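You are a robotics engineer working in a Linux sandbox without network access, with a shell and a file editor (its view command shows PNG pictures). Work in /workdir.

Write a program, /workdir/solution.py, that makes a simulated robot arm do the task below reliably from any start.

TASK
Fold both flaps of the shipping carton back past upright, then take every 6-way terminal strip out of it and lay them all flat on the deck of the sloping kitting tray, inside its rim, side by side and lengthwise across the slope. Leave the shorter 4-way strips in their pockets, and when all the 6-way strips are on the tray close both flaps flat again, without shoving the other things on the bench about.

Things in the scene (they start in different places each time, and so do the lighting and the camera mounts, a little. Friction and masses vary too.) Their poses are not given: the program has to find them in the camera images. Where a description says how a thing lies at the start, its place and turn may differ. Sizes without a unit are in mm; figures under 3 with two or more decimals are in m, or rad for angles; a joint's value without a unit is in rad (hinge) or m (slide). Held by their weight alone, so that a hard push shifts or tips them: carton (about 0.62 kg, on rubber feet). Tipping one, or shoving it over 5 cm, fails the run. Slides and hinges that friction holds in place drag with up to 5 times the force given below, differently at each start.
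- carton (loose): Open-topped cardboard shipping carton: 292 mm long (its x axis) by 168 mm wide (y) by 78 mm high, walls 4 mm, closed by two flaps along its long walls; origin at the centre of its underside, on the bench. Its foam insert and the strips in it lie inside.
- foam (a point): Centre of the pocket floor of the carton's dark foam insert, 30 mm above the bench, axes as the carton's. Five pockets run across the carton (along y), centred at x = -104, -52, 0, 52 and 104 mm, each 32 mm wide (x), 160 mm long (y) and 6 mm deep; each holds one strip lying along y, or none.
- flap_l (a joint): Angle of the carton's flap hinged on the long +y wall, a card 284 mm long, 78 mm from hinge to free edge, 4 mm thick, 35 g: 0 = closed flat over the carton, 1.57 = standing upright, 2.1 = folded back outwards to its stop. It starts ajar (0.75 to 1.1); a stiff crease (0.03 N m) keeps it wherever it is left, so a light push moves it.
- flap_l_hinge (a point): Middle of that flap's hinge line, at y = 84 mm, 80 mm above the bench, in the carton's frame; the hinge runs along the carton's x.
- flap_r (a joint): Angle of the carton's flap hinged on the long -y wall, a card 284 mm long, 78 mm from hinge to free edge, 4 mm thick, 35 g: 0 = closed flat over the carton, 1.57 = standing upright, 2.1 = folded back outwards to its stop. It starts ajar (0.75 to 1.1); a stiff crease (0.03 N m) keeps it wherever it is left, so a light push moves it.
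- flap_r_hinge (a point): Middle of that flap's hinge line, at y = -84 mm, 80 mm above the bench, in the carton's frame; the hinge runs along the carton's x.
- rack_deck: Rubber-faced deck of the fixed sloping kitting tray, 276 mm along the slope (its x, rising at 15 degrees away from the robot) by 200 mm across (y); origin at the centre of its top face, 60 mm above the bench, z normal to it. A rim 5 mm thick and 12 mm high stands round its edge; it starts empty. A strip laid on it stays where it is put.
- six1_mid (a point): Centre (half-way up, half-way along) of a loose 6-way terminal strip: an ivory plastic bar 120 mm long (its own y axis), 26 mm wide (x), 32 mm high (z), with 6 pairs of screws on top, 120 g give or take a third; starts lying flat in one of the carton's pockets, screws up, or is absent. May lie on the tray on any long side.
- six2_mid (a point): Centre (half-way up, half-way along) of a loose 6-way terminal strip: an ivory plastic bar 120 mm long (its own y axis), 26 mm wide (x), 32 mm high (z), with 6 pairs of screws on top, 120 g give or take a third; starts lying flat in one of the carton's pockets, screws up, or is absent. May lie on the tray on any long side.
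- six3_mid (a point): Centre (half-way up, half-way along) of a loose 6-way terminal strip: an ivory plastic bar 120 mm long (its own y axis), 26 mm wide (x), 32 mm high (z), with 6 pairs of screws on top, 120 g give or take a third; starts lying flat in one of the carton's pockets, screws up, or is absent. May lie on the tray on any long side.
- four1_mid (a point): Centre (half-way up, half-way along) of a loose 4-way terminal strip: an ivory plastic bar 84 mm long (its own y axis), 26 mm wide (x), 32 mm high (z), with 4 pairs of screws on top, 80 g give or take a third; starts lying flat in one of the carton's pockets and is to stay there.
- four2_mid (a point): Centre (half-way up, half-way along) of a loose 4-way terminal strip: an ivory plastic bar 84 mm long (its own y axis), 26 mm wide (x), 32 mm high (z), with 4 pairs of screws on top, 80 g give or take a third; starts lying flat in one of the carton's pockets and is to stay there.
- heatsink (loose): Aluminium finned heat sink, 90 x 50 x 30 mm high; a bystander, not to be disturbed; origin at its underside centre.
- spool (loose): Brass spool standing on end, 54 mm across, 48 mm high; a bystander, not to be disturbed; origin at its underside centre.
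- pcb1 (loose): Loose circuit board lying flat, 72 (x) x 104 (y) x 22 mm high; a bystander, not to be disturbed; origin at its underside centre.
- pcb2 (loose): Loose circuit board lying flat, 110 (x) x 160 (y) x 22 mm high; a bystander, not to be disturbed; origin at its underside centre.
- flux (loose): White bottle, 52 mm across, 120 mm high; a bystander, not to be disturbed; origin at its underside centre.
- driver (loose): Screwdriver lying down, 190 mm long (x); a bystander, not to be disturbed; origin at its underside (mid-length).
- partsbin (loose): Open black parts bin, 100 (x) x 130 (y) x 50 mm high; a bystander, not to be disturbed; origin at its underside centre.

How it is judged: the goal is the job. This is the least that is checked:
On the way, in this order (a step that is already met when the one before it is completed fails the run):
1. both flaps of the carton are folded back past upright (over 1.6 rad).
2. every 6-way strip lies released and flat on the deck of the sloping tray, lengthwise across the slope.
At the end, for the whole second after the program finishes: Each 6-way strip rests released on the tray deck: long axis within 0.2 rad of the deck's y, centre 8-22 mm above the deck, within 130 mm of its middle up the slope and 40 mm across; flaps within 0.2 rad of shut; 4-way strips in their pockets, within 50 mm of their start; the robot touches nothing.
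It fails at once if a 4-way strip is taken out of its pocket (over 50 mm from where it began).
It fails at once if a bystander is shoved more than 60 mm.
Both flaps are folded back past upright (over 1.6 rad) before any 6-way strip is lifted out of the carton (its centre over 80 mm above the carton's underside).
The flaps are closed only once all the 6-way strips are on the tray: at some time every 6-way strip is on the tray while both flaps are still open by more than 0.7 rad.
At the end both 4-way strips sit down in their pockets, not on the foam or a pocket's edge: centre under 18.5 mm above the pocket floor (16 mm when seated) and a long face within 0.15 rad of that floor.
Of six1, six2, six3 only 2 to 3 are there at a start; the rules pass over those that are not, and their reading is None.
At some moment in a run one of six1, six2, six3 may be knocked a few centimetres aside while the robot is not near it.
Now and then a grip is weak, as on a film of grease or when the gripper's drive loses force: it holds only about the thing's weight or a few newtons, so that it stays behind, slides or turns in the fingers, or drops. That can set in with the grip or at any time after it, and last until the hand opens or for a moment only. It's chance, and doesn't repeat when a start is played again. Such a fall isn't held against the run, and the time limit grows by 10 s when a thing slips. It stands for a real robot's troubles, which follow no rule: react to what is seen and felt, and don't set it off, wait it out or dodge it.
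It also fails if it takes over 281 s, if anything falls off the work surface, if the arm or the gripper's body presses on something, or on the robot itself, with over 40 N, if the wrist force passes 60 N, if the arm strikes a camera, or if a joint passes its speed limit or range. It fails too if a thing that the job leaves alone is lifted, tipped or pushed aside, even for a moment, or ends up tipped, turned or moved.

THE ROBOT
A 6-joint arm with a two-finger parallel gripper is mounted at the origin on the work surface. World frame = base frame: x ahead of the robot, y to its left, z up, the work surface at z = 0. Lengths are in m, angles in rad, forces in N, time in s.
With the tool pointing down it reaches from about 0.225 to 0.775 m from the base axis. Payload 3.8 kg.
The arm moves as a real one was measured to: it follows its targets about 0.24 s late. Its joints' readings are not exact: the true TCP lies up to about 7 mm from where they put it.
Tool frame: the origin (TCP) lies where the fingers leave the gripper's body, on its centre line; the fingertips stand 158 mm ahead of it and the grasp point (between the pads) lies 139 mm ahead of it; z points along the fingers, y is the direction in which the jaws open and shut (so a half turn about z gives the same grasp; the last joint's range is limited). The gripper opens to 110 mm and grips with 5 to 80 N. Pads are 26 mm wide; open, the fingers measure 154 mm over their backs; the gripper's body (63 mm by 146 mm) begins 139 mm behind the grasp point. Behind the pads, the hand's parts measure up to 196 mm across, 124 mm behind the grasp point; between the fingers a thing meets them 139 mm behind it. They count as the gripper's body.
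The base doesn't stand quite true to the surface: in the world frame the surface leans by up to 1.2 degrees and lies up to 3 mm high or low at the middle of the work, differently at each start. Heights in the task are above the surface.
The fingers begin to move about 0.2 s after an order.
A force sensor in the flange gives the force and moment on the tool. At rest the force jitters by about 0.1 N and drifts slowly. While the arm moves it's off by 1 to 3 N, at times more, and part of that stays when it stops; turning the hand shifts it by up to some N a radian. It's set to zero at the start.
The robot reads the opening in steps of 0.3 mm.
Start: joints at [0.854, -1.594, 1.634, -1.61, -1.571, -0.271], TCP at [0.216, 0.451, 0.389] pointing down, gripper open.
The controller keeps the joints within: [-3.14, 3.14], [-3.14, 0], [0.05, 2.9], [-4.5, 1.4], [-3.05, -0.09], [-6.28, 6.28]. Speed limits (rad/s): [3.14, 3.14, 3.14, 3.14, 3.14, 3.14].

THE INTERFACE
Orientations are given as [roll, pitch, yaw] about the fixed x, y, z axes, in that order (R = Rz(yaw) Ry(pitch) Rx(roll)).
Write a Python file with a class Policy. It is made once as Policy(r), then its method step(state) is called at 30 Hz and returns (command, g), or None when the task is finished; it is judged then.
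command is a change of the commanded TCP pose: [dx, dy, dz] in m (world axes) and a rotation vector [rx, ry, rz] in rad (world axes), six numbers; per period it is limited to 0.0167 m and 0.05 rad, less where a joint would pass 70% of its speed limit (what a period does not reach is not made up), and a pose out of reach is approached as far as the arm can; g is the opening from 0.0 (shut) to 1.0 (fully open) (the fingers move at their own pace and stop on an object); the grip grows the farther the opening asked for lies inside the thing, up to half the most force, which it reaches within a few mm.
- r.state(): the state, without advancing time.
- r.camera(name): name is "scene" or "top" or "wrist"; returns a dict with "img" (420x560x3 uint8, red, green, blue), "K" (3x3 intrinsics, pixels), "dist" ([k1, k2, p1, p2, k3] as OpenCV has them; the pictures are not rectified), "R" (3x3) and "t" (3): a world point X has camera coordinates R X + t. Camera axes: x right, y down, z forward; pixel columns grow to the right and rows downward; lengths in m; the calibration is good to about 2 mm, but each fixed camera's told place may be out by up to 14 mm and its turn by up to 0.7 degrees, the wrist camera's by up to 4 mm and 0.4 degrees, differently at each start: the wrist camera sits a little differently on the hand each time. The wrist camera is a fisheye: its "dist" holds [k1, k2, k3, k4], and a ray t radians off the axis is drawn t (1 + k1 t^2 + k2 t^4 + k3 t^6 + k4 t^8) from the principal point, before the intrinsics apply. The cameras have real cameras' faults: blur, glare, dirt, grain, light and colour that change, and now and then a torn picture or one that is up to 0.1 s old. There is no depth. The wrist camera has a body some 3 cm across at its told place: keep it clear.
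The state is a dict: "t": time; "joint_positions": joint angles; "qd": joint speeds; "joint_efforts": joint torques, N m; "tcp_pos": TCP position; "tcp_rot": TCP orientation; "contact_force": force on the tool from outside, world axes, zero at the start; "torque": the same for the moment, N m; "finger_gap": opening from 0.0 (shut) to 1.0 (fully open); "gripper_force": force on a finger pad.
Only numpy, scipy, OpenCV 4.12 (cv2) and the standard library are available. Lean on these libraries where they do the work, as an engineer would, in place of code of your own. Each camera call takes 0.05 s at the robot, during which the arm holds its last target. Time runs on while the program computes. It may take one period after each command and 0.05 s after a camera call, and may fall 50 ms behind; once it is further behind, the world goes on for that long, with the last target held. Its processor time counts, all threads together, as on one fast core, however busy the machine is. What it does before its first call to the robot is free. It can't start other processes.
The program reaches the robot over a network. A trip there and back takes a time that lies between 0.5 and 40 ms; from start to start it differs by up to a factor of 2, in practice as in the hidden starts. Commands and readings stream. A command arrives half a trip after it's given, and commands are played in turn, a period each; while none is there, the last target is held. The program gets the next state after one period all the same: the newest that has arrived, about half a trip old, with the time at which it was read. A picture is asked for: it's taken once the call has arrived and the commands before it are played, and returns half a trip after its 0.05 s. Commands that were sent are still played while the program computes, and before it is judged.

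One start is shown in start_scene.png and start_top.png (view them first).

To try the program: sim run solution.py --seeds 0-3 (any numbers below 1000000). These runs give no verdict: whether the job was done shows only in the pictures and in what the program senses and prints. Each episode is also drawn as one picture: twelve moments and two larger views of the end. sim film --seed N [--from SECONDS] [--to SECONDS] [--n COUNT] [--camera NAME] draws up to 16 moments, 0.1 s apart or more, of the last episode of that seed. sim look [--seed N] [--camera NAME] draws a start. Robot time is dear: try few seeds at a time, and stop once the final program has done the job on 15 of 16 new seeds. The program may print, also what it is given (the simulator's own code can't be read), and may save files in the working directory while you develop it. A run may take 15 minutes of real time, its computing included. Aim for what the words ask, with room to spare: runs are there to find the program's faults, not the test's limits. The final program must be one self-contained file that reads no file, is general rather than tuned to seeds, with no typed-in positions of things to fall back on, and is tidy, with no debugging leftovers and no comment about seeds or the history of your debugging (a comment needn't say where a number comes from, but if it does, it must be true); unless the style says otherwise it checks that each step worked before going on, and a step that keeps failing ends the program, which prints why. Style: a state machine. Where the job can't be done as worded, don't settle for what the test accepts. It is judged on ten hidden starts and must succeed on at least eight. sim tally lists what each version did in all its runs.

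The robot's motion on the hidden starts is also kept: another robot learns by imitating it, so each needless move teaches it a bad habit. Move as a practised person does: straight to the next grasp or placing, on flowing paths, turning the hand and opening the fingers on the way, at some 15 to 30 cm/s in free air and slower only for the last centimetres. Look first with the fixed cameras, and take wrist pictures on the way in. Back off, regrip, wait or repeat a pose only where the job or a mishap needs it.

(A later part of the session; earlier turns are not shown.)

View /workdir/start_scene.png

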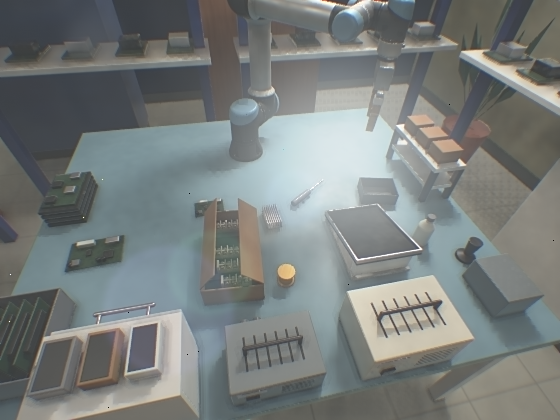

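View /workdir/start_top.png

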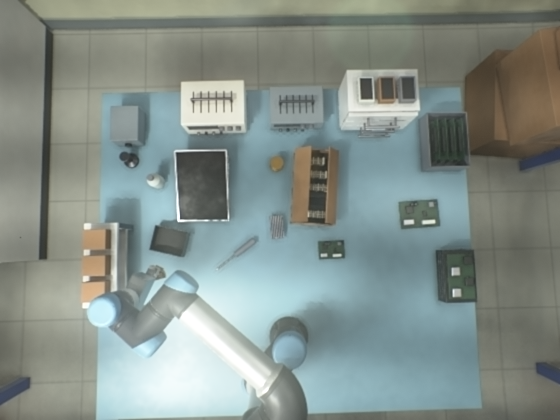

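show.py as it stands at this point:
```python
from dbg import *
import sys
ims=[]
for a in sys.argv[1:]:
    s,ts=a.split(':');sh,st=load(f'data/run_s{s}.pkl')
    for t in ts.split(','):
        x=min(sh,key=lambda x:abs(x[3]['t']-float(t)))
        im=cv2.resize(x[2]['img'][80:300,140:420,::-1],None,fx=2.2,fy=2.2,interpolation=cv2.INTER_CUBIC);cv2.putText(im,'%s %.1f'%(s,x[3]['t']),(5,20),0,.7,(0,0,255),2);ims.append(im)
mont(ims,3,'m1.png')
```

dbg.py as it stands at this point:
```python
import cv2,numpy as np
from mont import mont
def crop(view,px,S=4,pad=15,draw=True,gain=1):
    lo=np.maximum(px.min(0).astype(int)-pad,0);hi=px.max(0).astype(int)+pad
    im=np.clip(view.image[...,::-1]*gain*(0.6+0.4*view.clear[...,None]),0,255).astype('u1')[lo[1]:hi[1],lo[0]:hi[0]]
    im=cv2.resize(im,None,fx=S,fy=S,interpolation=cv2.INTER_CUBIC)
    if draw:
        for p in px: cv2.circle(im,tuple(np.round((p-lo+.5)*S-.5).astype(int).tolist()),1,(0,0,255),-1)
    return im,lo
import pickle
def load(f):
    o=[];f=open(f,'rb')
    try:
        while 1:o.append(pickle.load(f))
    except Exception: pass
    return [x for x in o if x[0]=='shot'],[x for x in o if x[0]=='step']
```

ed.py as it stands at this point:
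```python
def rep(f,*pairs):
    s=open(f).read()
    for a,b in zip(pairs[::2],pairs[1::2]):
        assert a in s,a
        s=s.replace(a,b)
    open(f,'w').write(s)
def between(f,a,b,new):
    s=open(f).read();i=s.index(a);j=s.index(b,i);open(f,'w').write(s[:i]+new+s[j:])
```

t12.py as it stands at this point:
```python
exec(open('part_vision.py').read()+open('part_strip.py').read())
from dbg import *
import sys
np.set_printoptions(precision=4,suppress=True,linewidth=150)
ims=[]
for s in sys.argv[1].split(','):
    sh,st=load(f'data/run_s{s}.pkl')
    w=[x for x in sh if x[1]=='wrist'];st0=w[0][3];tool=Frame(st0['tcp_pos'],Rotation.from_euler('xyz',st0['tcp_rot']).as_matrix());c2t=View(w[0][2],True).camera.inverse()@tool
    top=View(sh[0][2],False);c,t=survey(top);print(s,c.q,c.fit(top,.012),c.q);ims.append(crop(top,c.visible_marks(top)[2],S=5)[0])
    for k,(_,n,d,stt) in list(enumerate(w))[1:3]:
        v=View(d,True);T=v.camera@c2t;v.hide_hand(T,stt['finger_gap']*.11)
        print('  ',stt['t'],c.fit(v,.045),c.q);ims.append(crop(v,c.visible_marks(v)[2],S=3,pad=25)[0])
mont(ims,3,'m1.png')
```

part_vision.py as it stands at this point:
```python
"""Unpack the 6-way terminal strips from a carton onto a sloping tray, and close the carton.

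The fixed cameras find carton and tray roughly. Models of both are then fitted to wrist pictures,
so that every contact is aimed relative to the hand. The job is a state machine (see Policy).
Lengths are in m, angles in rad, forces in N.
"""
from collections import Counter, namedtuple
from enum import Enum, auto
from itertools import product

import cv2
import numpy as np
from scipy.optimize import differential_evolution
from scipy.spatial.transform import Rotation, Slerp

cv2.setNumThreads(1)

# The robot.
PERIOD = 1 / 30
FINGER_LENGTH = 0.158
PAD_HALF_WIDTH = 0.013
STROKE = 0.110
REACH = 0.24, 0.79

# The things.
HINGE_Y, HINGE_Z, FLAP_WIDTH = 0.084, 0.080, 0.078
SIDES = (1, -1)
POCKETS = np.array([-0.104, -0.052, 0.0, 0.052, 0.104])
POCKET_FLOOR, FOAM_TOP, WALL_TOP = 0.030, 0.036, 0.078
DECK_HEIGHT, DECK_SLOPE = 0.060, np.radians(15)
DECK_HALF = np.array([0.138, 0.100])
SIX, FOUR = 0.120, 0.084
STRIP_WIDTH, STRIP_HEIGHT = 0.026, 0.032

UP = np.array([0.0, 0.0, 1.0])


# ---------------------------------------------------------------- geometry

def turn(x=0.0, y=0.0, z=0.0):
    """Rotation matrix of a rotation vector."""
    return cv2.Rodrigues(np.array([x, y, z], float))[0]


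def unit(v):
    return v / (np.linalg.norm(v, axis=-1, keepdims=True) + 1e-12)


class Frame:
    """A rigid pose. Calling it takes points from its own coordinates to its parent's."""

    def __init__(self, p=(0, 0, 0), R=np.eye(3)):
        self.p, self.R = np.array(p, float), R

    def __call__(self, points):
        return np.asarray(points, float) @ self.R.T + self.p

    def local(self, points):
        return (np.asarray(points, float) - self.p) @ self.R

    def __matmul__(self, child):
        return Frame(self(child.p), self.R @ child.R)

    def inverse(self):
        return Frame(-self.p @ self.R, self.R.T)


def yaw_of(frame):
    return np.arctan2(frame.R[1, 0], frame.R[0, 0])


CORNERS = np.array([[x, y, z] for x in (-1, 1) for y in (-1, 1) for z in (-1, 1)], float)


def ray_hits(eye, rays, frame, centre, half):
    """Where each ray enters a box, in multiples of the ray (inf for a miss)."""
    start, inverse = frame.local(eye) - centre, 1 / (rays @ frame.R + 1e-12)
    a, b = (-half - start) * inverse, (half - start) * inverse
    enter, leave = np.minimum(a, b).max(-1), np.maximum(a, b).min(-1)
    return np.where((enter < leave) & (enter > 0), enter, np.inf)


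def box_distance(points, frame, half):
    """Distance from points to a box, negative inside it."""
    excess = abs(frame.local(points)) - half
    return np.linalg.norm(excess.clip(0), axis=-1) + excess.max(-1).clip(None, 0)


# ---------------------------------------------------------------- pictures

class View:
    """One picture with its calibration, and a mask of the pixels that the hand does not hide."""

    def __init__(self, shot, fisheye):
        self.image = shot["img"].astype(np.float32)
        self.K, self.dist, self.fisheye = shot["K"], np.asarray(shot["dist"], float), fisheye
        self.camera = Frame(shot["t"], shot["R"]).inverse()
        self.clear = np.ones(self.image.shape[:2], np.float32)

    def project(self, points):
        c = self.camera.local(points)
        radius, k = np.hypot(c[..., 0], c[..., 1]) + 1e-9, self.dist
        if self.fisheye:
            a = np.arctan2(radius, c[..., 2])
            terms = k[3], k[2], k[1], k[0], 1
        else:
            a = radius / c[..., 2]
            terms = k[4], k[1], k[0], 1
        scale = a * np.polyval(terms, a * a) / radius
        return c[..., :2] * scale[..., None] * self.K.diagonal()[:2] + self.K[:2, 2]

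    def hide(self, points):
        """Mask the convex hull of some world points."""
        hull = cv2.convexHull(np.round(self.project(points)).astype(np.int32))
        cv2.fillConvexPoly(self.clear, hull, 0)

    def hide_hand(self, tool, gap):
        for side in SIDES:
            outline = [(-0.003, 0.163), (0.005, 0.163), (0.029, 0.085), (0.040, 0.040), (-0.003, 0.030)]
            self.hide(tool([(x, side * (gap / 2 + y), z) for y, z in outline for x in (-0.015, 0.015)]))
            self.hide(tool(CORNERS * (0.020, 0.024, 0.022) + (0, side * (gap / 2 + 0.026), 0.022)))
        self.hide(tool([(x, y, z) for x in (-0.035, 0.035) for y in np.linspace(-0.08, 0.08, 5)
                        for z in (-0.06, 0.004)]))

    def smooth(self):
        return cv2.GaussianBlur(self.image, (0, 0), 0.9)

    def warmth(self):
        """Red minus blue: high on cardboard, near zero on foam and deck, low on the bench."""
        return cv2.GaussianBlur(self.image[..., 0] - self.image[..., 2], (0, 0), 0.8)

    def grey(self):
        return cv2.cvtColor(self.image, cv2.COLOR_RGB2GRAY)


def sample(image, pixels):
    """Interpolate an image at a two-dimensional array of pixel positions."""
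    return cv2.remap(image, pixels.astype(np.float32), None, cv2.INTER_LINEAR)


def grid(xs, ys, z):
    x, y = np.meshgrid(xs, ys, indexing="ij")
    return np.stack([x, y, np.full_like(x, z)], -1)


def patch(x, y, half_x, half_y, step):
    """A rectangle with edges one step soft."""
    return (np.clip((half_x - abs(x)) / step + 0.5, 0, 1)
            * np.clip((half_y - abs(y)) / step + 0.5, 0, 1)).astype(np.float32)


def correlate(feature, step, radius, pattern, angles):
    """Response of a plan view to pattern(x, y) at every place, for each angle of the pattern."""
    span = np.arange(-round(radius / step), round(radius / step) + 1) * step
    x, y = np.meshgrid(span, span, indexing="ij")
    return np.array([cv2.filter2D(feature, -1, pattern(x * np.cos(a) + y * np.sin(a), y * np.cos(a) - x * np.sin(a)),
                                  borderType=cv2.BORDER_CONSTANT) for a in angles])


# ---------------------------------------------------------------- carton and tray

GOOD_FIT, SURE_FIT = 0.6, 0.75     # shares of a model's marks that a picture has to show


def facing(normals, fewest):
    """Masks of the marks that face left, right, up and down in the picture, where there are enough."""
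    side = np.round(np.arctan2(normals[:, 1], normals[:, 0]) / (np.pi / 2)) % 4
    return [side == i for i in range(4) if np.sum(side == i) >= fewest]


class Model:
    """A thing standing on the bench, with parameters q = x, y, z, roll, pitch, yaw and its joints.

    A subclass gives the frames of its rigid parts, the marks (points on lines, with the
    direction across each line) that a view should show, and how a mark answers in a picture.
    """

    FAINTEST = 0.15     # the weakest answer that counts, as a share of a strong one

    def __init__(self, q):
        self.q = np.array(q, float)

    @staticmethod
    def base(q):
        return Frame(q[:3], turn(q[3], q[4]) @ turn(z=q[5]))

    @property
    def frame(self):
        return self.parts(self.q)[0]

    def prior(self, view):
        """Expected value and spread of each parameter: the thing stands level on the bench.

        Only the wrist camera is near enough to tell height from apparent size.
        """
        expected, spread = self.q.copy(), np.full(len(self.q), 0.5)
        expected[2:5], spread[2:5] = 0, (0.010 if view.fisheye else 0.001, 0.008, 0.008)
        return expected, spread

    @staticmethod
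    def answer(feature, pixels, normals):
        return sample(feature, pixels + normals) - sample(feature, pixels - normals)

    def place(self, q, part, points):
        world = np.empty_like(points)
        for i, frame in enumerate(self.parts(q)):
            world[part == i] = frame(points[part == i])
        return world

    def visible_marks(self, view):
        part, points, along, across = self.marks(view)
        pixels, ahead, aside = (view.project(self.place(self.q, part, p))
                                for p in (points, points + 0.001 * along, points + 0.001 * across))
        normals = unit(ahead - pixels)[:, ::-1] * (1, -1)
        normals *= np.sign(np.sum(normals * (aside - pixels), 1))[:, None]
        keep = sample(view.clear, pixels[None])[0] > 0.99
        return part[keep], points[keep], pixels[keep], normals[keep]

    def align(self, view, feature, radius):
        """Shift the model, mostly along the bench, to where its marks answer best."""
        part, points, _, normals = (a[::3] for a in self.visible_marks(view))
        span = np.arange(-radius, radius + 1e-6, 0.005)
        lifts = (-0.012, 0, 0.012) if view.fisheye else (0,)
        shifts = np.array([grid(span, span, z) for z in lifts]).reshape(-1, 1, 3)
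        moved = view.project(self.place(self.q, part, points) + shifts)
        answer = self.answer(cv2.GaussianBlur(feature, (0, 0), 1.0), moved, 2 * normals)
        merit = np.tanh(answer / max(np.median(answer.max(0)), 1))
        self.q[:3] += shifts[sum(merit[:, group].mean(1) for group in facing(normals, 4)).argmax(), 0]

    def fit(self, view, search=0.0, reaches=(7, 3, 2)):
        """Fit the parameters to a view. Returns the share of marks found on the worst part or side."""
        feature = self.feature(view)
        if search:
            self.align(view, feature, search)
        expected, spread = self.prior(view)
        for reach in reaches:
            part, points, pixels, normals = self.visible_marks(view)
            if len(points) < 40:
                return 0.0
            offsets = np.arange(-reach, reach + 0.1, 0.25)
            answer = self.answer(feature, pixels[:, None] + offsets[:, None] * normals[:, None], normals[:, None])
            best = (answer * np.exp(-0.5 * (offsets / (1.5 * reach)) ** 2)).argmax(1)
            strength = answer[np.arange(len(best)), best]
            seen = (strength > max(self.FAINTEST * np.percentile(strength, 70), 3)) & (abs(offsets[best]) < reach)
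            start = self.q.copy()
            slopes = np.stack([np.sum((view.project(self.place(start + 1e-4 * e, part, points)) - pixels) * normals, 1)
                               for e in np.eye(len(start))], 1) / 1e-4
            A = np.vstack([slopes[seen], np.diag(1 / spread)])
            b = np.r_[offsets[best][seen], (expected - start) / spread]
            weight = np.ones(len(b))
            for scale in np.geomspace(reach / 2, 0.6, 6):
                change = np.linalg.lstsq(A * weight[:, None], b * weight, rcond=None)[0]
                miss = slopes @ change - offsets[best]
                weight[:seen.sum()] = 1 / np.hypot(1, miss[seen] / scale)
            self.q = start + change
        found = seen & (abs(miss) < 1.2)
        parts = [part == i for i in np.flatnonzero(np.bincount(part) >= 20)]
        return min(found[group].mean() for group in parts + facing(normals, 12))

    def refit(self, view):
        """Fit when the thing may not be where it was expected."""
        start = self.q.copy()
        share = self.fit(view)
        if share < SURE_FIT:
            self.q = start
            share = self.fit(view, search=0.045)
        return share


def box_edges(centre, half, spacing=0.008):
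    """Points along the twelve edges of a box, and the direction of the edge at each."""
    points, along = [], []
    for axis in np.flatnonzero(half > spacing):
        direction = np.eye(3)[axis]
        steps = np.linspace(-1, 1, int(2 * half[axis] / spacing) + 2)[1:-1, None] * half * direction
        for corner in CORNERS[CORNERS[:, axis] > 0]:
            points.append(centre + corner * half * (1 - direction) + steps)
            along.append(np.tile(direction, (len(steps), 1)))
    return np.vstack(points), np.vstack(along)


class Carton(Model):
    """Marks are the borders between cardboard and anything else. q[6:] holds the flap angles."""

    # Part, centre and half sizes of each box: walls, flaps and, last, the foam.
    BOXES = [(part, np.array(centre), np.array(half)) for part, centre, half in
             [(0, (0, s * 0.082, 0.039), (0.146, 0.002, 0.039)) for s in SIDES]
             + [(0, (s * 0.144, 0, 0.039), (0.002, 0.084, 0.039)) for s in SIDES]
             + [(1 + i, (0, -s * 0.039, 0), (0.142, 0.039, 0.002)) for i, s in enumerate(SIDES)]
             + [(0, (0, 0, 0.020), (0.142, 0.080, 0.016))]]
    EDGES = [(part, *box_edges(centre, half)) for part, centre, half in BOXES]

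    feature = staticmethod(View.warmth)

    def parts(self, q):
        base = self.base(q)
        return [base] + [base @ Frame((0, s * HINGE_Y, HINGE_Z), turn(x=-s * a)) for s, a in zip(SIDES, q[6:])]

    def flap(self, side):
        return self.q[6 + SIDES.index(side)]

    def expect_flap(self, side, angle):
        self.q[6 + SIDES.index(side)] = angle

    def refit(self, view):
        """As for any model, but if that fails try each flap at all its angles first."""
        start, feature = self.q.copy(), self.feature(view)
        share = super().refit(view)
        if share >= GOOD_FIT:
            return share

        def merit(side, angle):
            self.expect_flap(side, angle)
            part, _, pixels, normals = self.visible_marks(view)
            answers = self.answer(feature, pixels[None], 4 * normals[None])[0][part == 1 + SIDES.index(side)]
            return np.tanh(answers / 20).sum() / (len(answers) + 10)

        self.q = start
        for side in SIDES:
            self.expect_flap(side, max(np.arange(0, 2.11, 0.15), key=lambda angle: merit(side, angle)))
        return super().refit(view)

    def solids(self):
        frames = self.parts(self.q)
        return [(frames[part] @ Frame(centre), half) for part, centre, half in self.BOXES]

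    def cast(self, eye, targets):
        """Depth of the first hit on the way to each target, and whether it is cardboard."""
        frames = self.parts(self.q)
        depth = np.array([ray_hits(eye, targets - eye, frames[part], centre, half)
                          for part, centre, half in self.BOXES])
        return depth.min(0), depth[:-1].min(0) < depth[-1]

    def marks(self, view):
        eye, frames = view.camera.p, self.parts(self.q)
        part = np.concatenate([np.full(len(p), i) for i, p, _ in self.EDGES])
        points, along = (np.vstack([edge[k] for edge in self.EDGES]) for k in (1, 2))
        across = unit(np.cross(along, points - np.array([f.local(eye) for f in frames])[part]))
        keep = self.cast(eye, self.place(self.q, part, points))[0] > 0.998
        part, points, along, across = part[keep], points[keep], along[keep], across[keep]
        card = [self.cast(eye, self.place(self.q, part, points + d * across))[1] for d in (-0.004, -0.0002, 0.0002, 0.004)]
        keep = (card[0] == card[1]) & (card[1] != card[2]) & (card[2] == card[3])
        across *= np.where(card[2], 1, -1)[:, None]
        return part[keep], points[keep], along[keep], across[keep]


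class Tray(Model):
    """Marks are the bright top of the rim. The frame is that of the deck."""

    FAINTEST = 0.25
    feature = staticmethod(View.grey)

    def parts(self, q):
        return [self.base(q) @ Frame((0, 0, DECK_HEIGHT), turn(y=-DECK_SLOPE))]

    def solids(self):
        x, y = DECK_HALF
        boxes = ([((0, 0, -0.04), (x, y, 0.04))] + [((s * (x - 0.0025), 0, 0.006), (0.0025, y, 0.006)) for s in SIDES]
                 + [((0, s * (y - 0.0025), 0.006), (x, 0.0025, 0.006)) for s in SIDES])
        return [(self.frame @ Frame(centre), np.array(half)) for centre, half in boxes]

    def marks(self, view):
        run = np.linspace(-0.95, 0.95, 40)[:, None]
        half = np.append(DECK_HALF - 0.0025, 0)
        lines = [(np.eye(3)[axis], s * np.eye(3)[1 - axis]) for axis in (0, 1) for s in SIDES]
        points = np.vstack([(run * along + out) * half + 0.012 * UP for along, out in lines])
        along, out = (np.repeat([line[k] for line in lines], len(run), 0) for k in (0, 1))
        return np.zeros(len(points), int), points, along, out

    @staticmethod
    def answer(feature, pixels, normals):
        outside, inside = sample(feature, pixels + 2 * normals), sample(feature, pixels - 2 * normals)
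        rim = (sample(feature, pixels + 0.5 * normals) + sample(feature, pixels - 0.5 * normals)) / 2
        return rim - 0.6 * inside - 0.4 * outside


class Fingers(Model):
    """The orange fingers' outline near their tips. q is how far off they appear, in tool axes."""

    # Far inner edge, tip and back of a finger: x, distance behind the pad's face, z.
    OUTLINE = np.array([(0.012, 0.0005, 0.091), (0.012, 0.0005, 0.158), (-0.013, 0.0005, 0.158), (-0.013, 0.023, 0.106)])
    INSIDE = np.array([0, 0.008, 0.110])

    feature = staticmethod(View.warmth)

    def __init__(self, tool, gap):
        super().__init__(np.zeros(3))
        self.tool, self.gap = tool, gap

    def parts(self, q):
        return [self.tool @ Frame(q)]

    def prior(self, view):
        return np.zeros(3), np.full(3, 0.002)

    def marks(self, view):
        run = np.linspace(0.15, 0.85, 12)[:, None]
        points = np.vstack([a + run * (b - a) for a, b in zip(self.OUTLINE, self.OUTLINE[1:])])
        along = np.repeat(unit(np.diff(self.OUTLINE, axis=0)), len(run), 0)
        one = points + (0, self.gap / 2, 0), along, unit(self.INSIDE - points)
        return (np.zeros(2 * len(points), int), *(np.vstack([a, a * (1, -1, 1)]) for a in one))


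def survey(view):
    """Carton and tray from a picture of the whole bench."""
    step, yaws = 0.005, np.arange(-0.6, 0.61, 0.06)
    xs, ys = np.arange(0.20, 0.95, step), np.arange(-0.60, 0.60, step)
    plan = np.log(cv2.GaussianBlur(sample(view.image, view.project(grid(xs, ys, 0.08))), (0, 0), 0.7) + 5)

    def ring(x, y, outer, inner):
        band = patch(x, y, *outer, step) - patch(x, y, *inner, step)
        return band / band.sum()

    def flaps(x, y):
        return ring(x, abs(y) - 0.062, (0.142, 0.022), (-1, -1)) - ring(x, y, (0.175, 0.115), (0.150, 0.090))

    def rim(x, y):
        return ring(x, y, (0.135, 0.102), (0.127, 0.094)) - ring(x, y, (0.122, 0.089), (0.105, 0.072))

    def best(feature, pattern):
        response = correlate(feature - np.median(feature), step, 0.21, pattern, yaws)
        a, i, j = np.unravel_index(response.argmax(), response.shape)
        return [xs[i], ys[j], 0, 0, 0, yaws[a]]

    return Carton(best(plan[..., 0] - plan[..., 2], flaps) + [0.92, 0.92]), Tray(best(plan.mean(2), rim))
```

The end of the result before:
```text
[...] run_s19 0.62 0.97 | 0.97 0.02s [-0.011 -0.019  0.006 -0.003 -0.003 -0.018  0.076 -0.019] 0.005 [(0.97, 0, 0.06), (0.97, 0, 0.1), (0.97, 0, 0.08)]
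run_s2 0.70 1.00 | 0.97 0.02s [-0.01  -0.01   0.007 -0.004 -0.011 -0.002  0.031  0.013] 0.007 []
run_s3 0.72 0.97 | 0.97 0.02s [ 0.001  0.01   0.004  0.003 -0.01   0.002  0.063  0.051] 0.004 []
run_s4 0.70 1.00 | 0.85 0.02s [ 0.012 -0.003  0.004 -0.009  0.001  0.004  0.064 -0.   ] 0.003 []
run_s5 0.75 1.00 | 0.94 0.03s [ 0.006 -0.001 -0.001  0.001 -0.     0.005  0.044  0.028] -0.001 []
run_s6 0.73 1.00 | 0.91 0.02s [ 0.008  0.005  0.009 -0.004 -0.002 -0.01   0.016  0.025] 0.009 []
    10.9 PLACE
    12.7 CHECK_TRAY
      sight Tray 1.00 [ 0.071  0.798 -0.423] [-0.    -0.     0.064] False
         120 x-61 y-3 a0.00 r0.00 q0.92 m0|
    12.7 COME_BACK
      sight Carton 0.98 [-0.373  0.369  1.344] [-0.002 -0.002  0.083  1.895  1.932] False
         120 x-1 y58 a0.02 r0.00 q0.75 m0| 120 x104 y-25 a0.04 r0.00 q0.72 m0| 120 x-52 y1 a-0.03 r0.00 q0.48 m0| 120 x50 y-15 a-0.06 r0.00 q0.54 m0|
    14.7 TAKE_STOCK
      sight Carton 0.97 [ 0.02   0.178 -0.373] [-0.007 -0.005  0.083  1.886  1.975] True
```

```bash
cd /workdir; python3 show.py 14:6.3,14.6,15.5 15:1.9 19:11.5 9:3 2>/dev/null || python3 show.py 14:6.3,14.6,15.5 15:1.9 19:11.5,9.6
```

View /workdir/m1.png

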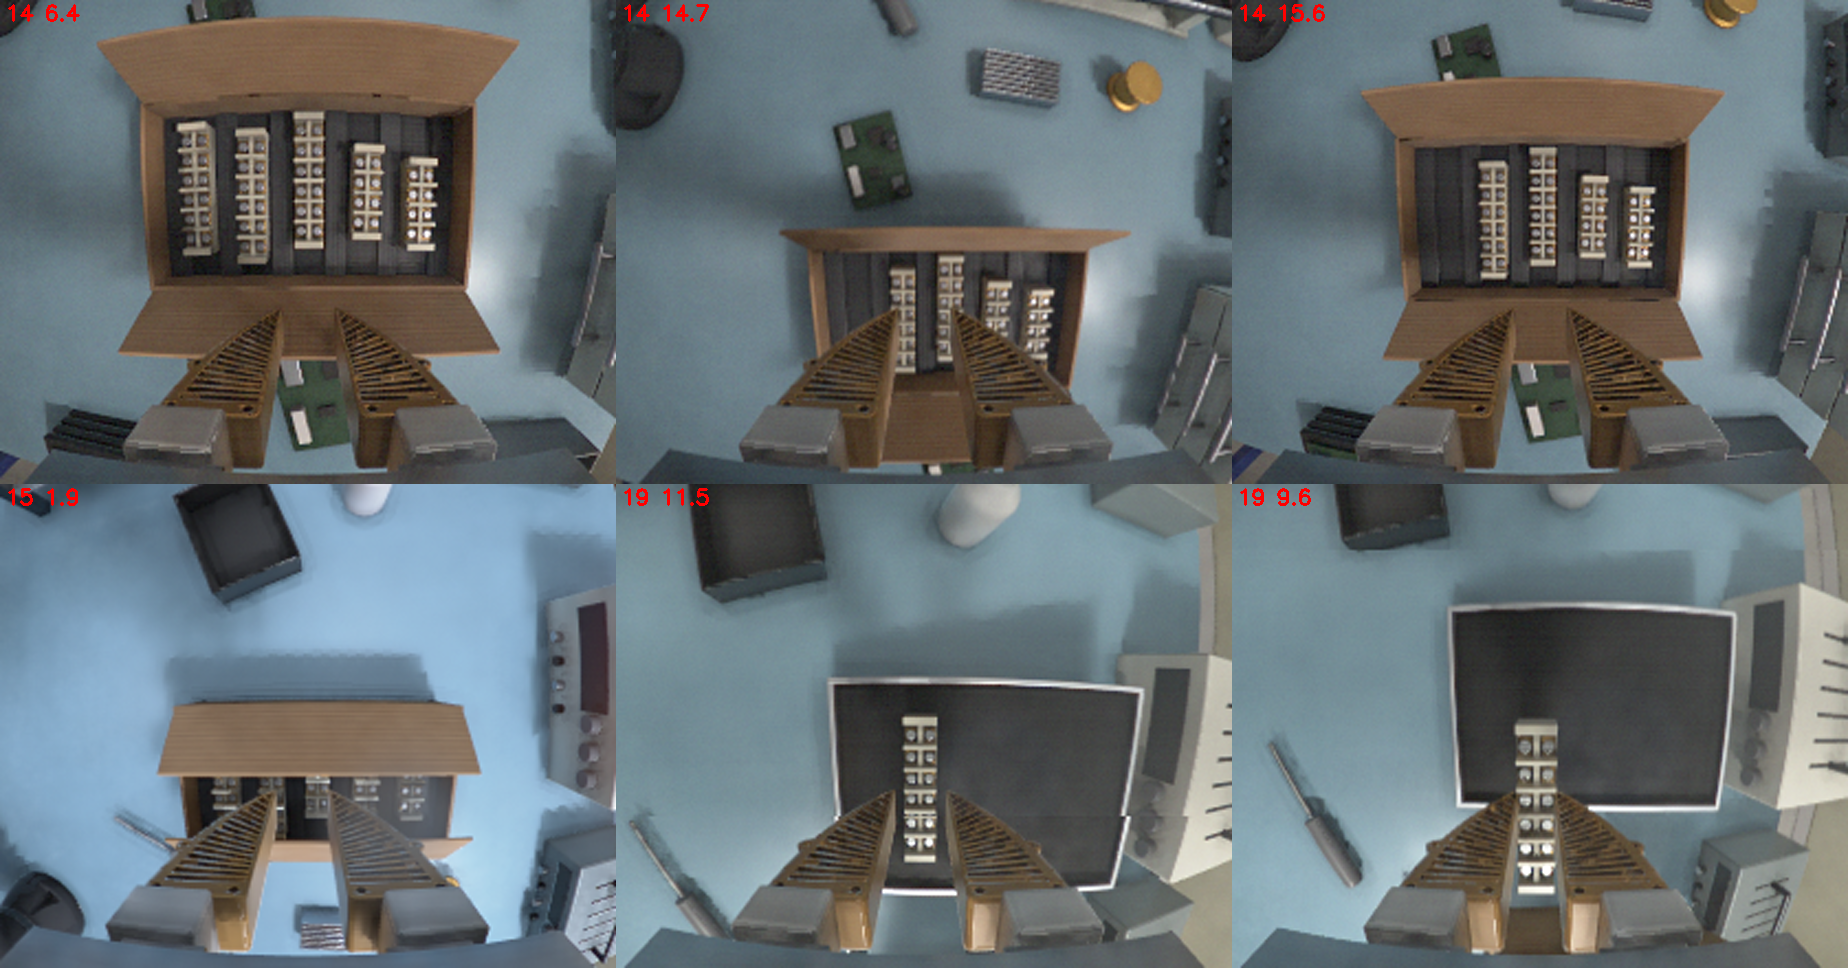

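```bash
cd /workdir; cat > t14.py <<'E'
from dbg import *
import glob,time
def tear(img):
    g=cv2.cvtColor(img,cv2.COLOR_RGB2GRAY).astype('f4')
    g=cv2.GaussianBlur(g,(5,1),1.0);g=g[:,2:]-g[:,:-2];g=np.sign(g)*np.sqrt(abs(g))
    S=np.arange(-16,17)
    c=np.array([np.einsum('ij,ij->i',g[:-1,16:-16],g[1:,16+s:g.shape[1]-16+s]) for s in S])
    c/=np.sqrt((g[:-1,16:-16]**2).sum(1)*(g[1:,16:-16]**2).sum(1))+1
    gain=c.max(0)-c[16];r=gain.argmax();return gain[r],r,S[c[:,r].argmax()],c[16,r],np.median(c[16,max(r-4,0):r+5]),np.sort(gain)[-2]
R=[]
for f in sorted(glob.glob('data/run_s*.pkl')+glob.glob('data/drop*.pkl')):
    for x in load(f)[0]:
        t0=time.time();R.append((tear(x[2]['img']),f[5:-4],x[1],round(x[3]['t'],1),x[2]['img']));dt=time.time()-t0
R.sort(key=lambda r:-r[0][0]);print(len(R),dt)
for r in R[:45]: print(np.round(r[0],2),r[1:4])
mont([r[4][...,::-1] for r in R[:6]],3,'m1.png')
E
python3 t14.py
```

View /workdir/m1.png

```text
235 0.002565145492553711
[  0.33 164.    -1.     0.45   0.52   0.33] ('run_s19', 'wrist', 25.5)
[ 0.32 89.    3.    0.3   0.39  0.3 ] ('run_s15', 'wrist', 11.1)
[3.10e-01 4.14e+02 2.00e+00 4.00e-01 4.50e-01 3.00e-01] ('run_s1', 'wrist', 23.0)
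[2.90e-01 4.14e+02 2.00e+00 4.30e-01 4.60e-01 2.40e-01] ('run_s1', 'wrist', 5.6)
[2.90e-01 4.14e+02 2.00e+00 4.50e-01 4.90e-01 2.90e-01] ('run_s1', 'wrist', 2.9)
[2.90e-01 4.09e+02 2.00e+00 3.10e-01 3.40e-01 2.80e-01] ('run_s5', 'wrist', 15.1)
[ 2.80e-01  4.15e+02 -2.00e+00  3.20e-01  3.40e-01  2.70e-01] ('run_s3', 'wrist', 23.6)
[2.60e-01 4.14e+02 2.00e+00 4.80e-01 5.20e-01 2.50e-01] ('run_s1', 'wrist', 11.9)
[2.60e-01 4.17e+02 2.00e+00 3.80e-01 3.90e-01 2.40e-01] ('run_s5', 'wrist', 3.0)
[2.60e-01 4.09e+02 2.00e+00 3.20e-01 3.60e-01 2.30e-01] ('run_s5', 'wrist', 28.4)
[ 2.60e-01  4.11e+02 -2.00e+00  3.20e-01  3.40e-01  2.20e-01] ('drop_s3', 'wrist', 24.4)
[  0.26 127.    -1.     0.57   0.57   0.22] ('run_s19', 'wrist', 5.9)
[ 2.50e-01  4.11e+02 -2.00e+00  3.00e-01  3.40e-01  2.40e-01] ('drop_s3', 'wrist', 23.2)
[ 2.50e-01  4.17e+02 -2.00e+00  3.60e-01  3.80e-01  1.90e-01] ('run_s3', 'wrist', 28.3)
[  0.25 173.    -1.     0.49   0.58   0.24] ('run_s19', 'wrist', 3.1)
[ 2.50e-01  2.62e+02 -3.00e+00  2.00e-01  3.00e-01  2.30e-01] ('run_s1', 'wrist', 16.8)
[2.40e-01 4.14e+02 2.00e+00 3.20e-01 3.80e-01 2.30e-01] ('run_s6', 'wrist', 6.5)
[2.40e-01 4.17e+02 2.00e+00 4.70e-01 4.40e-01 2.40e-01] ('run_s5', 'wrist', 14.1)
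[2.40e-01 4.09e+02 2.00e+00 3.20e-01 3.40e-01 2.30e-01] ('run_s5', 'wrist', 23.8)
[2.40e-01 4.07e+02 2.00e+00 3.50e-01 3.50e-01 2.40e-01] ('run_s5', 'wrist', 5.9)
[2.4e-01 1.8e+02 4.0e+00 2.3e-01 3.4e-01 1.5e-01] ('drop_s8', 'wrist', 10.6)
[2.40e-01 4.17e+02 2.00e+00 4.70e-01 4.80e-01 2.10e-01] ('run_s1', 'wrist', 18.3)
[ 2.40e-01  4.15e+02 -2.00e+00  3.40e-01  3.70e-01  2.30e-01] ('run_s3', 'wrist', 14.8)
[2.40e-01 4.16e+02 2.00e+00 3.70e-01 3.70e-01 2.10e-01] ('run_s6', 'wrist', 5.8)
[2.30e-01 4.08e+02 2.00e+00 3.50e-01 3.90e-01 2.20e-01] ('run_s6', 'wrist', 23.9)
[ 2.30e-01  4.11e+02 -2.00e+00  3.40e-01  3.70e-01  2.10e-01] ('drop_s3', 'wrist', 17.0)
[ 2.30e-01  4.14e+02 -2.00e+00  3.30e-01  3.40e-01  2.30e-01] ('run_s3', 'wrist', 6.2)
[ 2.30e-01  4.11e+02 -2.00e+00  3.50e-01  3.70e-01  1.90e-01] ('drop_s3', 'wrist', 6.8)
[2.30e-01 4.17e+02 2.00e+00 4.50e-01 4.80e-01 2.10e-01] ('run_s1', 'wrist', 15.0)
[2.20e-01 4.14e+02 2.00e+00 4.00e-01 4.60e-01 2.10e-01] ('run_s1', 'wrist', 9.0)
[ 2.20e-01  4.09e+02 -2.00e+00  3.70e-01  3.90e-01  2.00e-01] ('drop_s3', 'wrist', 16.1)
[2.20e-01 4.14e+02 2.00e+00 3.90e-01 4.60e-01 2.00e-01] ('run_s1', 'wrist', 10.8)
[2.20e-01 4.14e+02 2.00e+00 3.20e-01 3.70e-01 2.00e-01] ('run_s6', 'wrist', 15.0)
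[ 2.10e-01  4.14e+02 -2.00e+00  3.60e-01  3.80e-01  2.00e-01] ('run_s3', 'wrist', 3.4)
[2.10e-01 4.15e+02 2.00e+00 2.50e-01 2.90e-01 2.00e-01] ('drop_s9', 'wrist', 6.5)
[ 2.10e-01  4.11e+02 -2.00e+00  3.80e-01  3.90e-01  1.90e-01] ('drop_s3', 'wrist', 3.5)
[2.10e-01 4.14e+02 2.00e+00 4.10e-01 4.90e-01 1.50e-01] ('run_s6', 'wrist', 15.5)
[2.10e-01 4.12e+02 2.00e+00 2.90e-01 3.10e-01 1.80e-01] ('drop_s9', 'wrist', 23.9)
[2.00e-01 3.72e+02 1.00e+00 5.50e-01 6.70e-01 1.70e-01] ('run_s17', 'wrist', 20.9)
[  0.2  176.     2.     0.41   0.41   0.18] ('drop_s11', 'wrist', 10.9)
[1.90e-01 3.72e+02 1.00e+00 5.60e-01 6.60e-01 1.70e-01] ('run_s17', 'wrist', 13.2)
[ 1.90e-01  4.08e+02 -2.00e+00  3.70e-01  3.80e-01  1.90e-01] ('drop_s3', 'wrist', 22.3)
[1.90e-01 3.77e+02 2.00e+00 3.30e-01 4.30e-01 1.70e-01] ('drop_s9', 'wrist', 17.1)
[1.90e-01 4.15e+02 2.00e+00 3.10e-01 3.30e-01 1.90e-01] ('drop_s9', 'wrist', 3.1)
[1.90e-01 3.73e+02 1.00e+00 5.00e-01 6.10e-01 1.70e-01] ('run_s17', 'wrist', 28.0)
```

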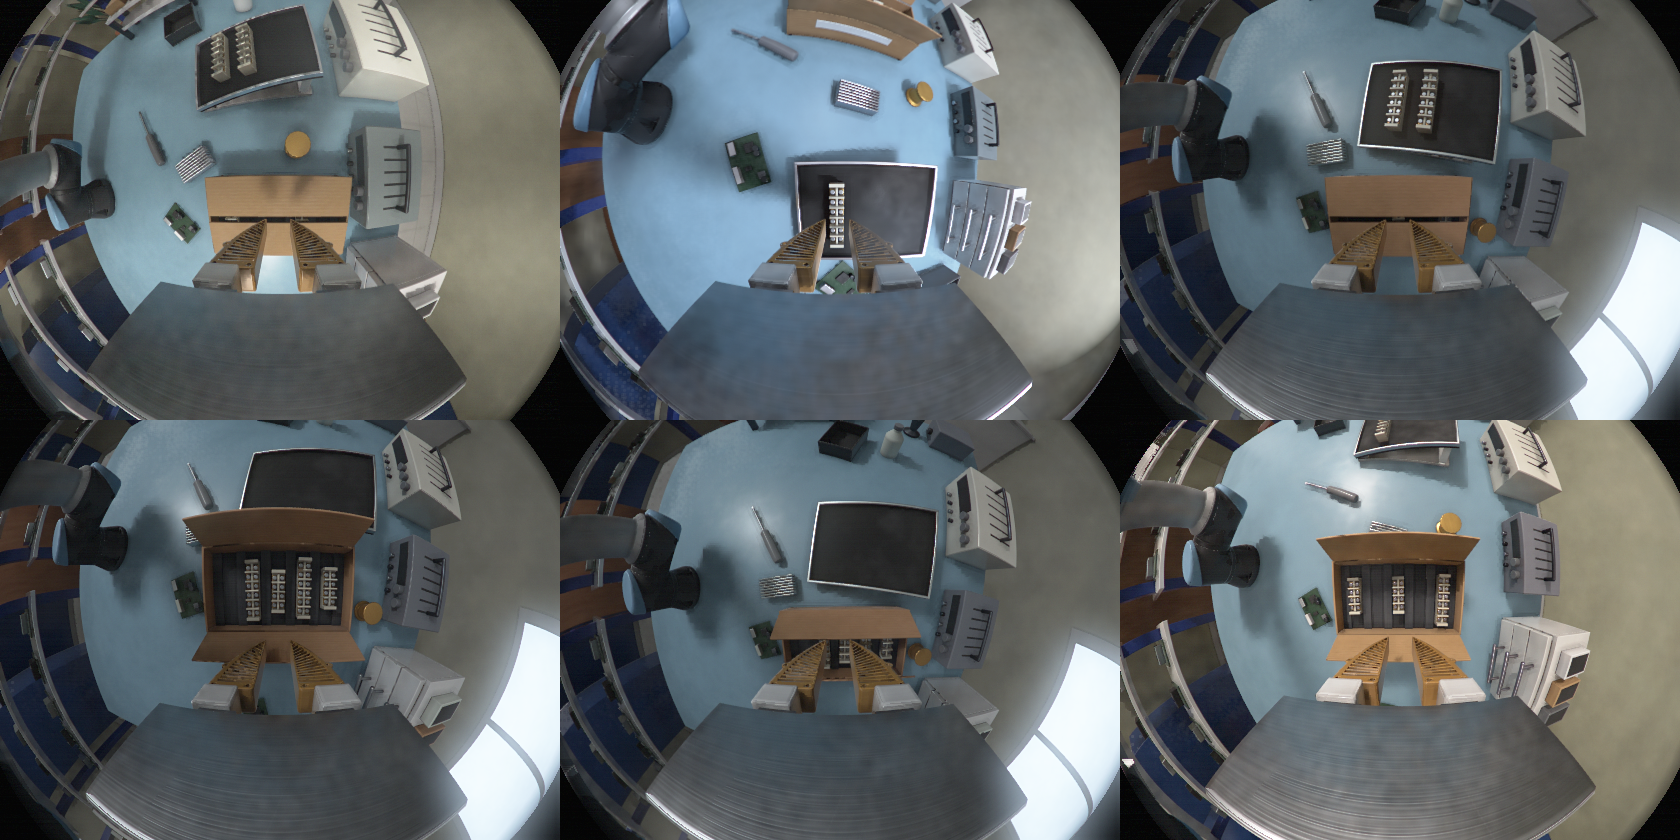

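```bash
cd /workdir; cat > t14.py <<'E'
from dbg import *
import glob,time
np.set_printoptions(precision=1,suppress=True,linewidth=200)
sh=load('data/run_s19.pkl')[0];I=[x[2]['img'] for x in sh if x[1]=='wrist']
M=np.mean(I,0).mean(2);y,x=np.mgrid[:420,:560];r=np.hypot(x-279.5,y-209.5)
print([(k,round(M[(abs(r-k)<.5)&(x>280)].mean())) for k in range(285,320)])
mont([cv2.resize(np.clip(np.hstack([i[330:,:70],i[330:,-70:]])[...,::-1]*2.,0,255).astype('u1'),None,fx=3,fy=3,interpolation=0) for i in I],4,'m1.png')
E
python3 t14.py
```

View /workdir/m1.png

```text
[(285, 115), (286, 114), (287, 113), (288, 113), (289, 111), (290, 112), (291, 110), (292, 110), (293, 109), (294, 108), (295, 108), (296, 106), (297, 106), (298, 105), (299, 104), (300, 103), (301, 98), (302, 95), (303, 92), (304, 88), (305, 85), (306, 82), (307, 79), (308, 75), (309, 71), (310, 69), (311, 60), (312, 17), (313, 6), (314, 6), (315, 6), (316, 6), (317, 6), (318, 6), (319, 6)]
```

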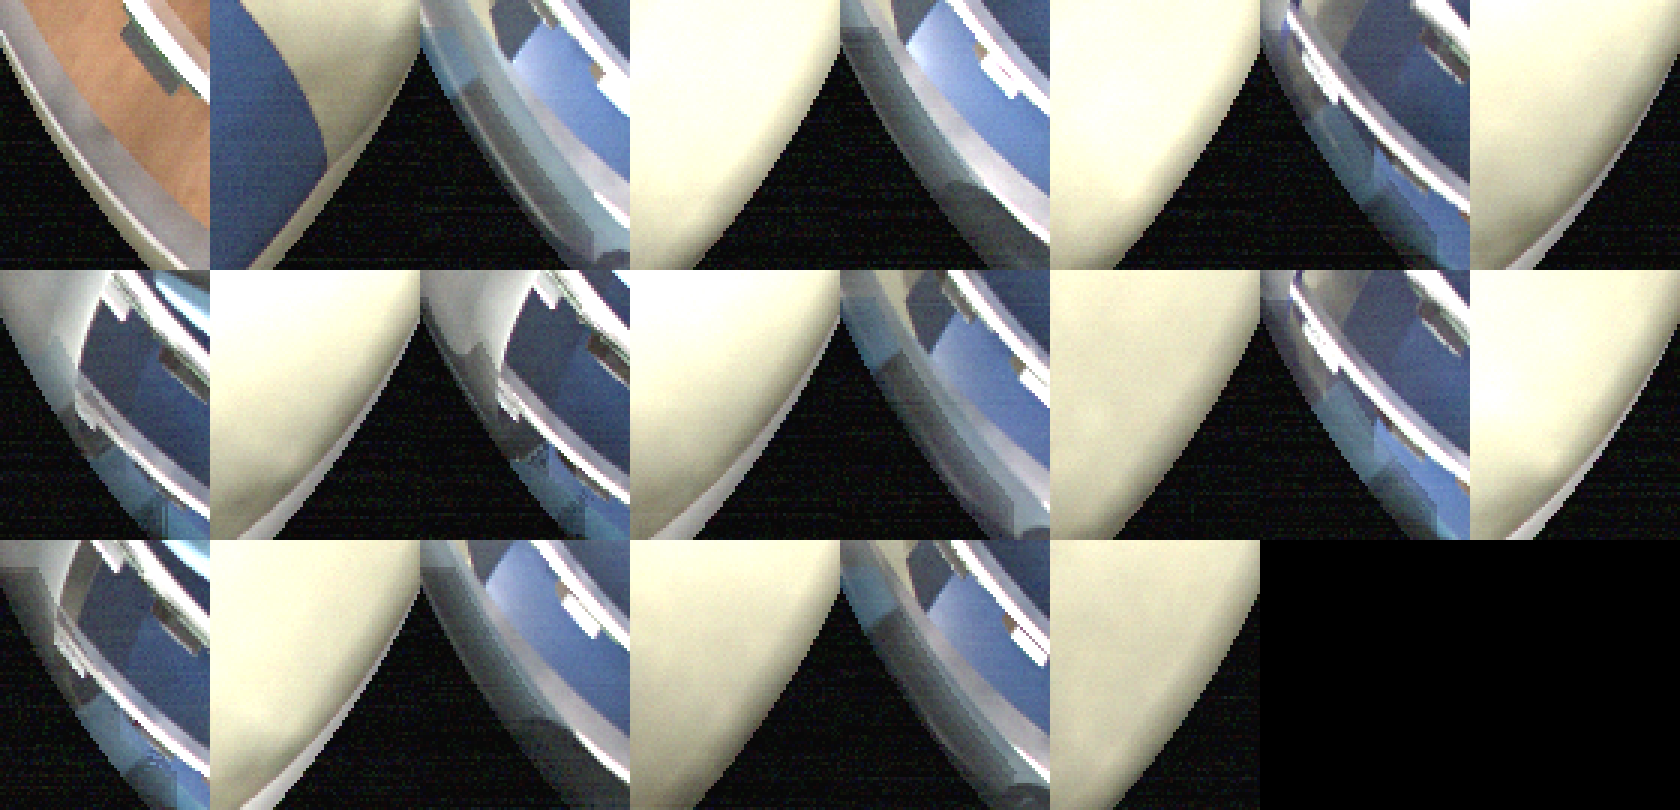

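```bash
cd /workdir; python3 - <<'E'
from ed import *
rep('part_vision.py','''    def smooth(self):''','''    def torn(self):
        """A tear shifts the rows below it, which puts the bottom of the fisheye's circle off centre."""
        radius, angle = np.meshgrid(np.arange(295, 325, 0.5), np.radians(np.linspace(31, 40, 30)))
        grey, edges = np.log(self.grey() + 10), []
        for side in SIDES:
            pixels = self.K[:2, 2] + np.dstack([side * radius * np.cos(angle), radius * np.sin(angle)])
            profile = sample(grey, pixels).mean(0)
            edges.append(radius[0, (profile[:-3] - profile[3:]).argmax()])
        self.e = edges
        return abs(edges[0] - edges[1]) > 1.2

    def smooth(self):''')
E
cat > t14.py <<'E'
exec(open('part_vision.py').read())
from dbg import *
import glob
C=Counter()
for f in sorted(glob.glob('data/run_s*.pkl')+glob.glob('data/drop*.pkl')):
    for x in load(f)[0]:
        if x[1]=='wrist':
            v=View(x[2],True)
            if v.torn(): print(f,round(x[3]['t'],1),v.e)
            else: C[tuple(map(float,v.e))]+=1
print(C)
E
python3 t14.py
```

```text
data/drop_s3.pkl 16.1 [np.float64(311.0), np.float64(295.5)]
data/run_s1.pkl 23.0 [np.float64(311.0), np.float64(296.0)]
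data/run_s13.pkl 0.0 [np.float64(311.0), np.float64(308.5)]
data/run_s15.pkl 17.1 [np.float64(311.0), np.float64(298.5)]
data/run_s15.pkl 24.8 [np.float64(311.0), np.float64(297.0)]
data/run_s17.pkl 5.2 [np.float64(311.0), np.float64(307.0)]
data/run_s17.pkl 13.2 [np.float64(311.0), np.float64(305.5)]
data/run_s17.pkl 26.6 [np.float64(311.0), np.float64(295.5)]
data/run_s6.pkl 2.4 [np.float64(311.0), np.float64(299.5)]
data/run_s6.pkl 5.8 [np.float64(311.0), np.float64(305.0)]
data/run_s6.pkl 6.5 [np.float64(311.0), np.float64(304.5)]
data/run_s6.pkl 15.0 [np.float64(311.0), np.float64(306.0)]
data/run_s6.pkl 15.5 [np.float64(311.0), np.float64(301.5)]
data/run_s6.pkl 23.9 [np.float64(311.0), np.float64(306.0)]
data/run_s6.pkl 31.3 [np.float64(311.0), np.float64(302.5)]
Counter({(311.0, 310.5): 144, (311.0, 310.0): 39, (310.5, 310.0): 2})
```

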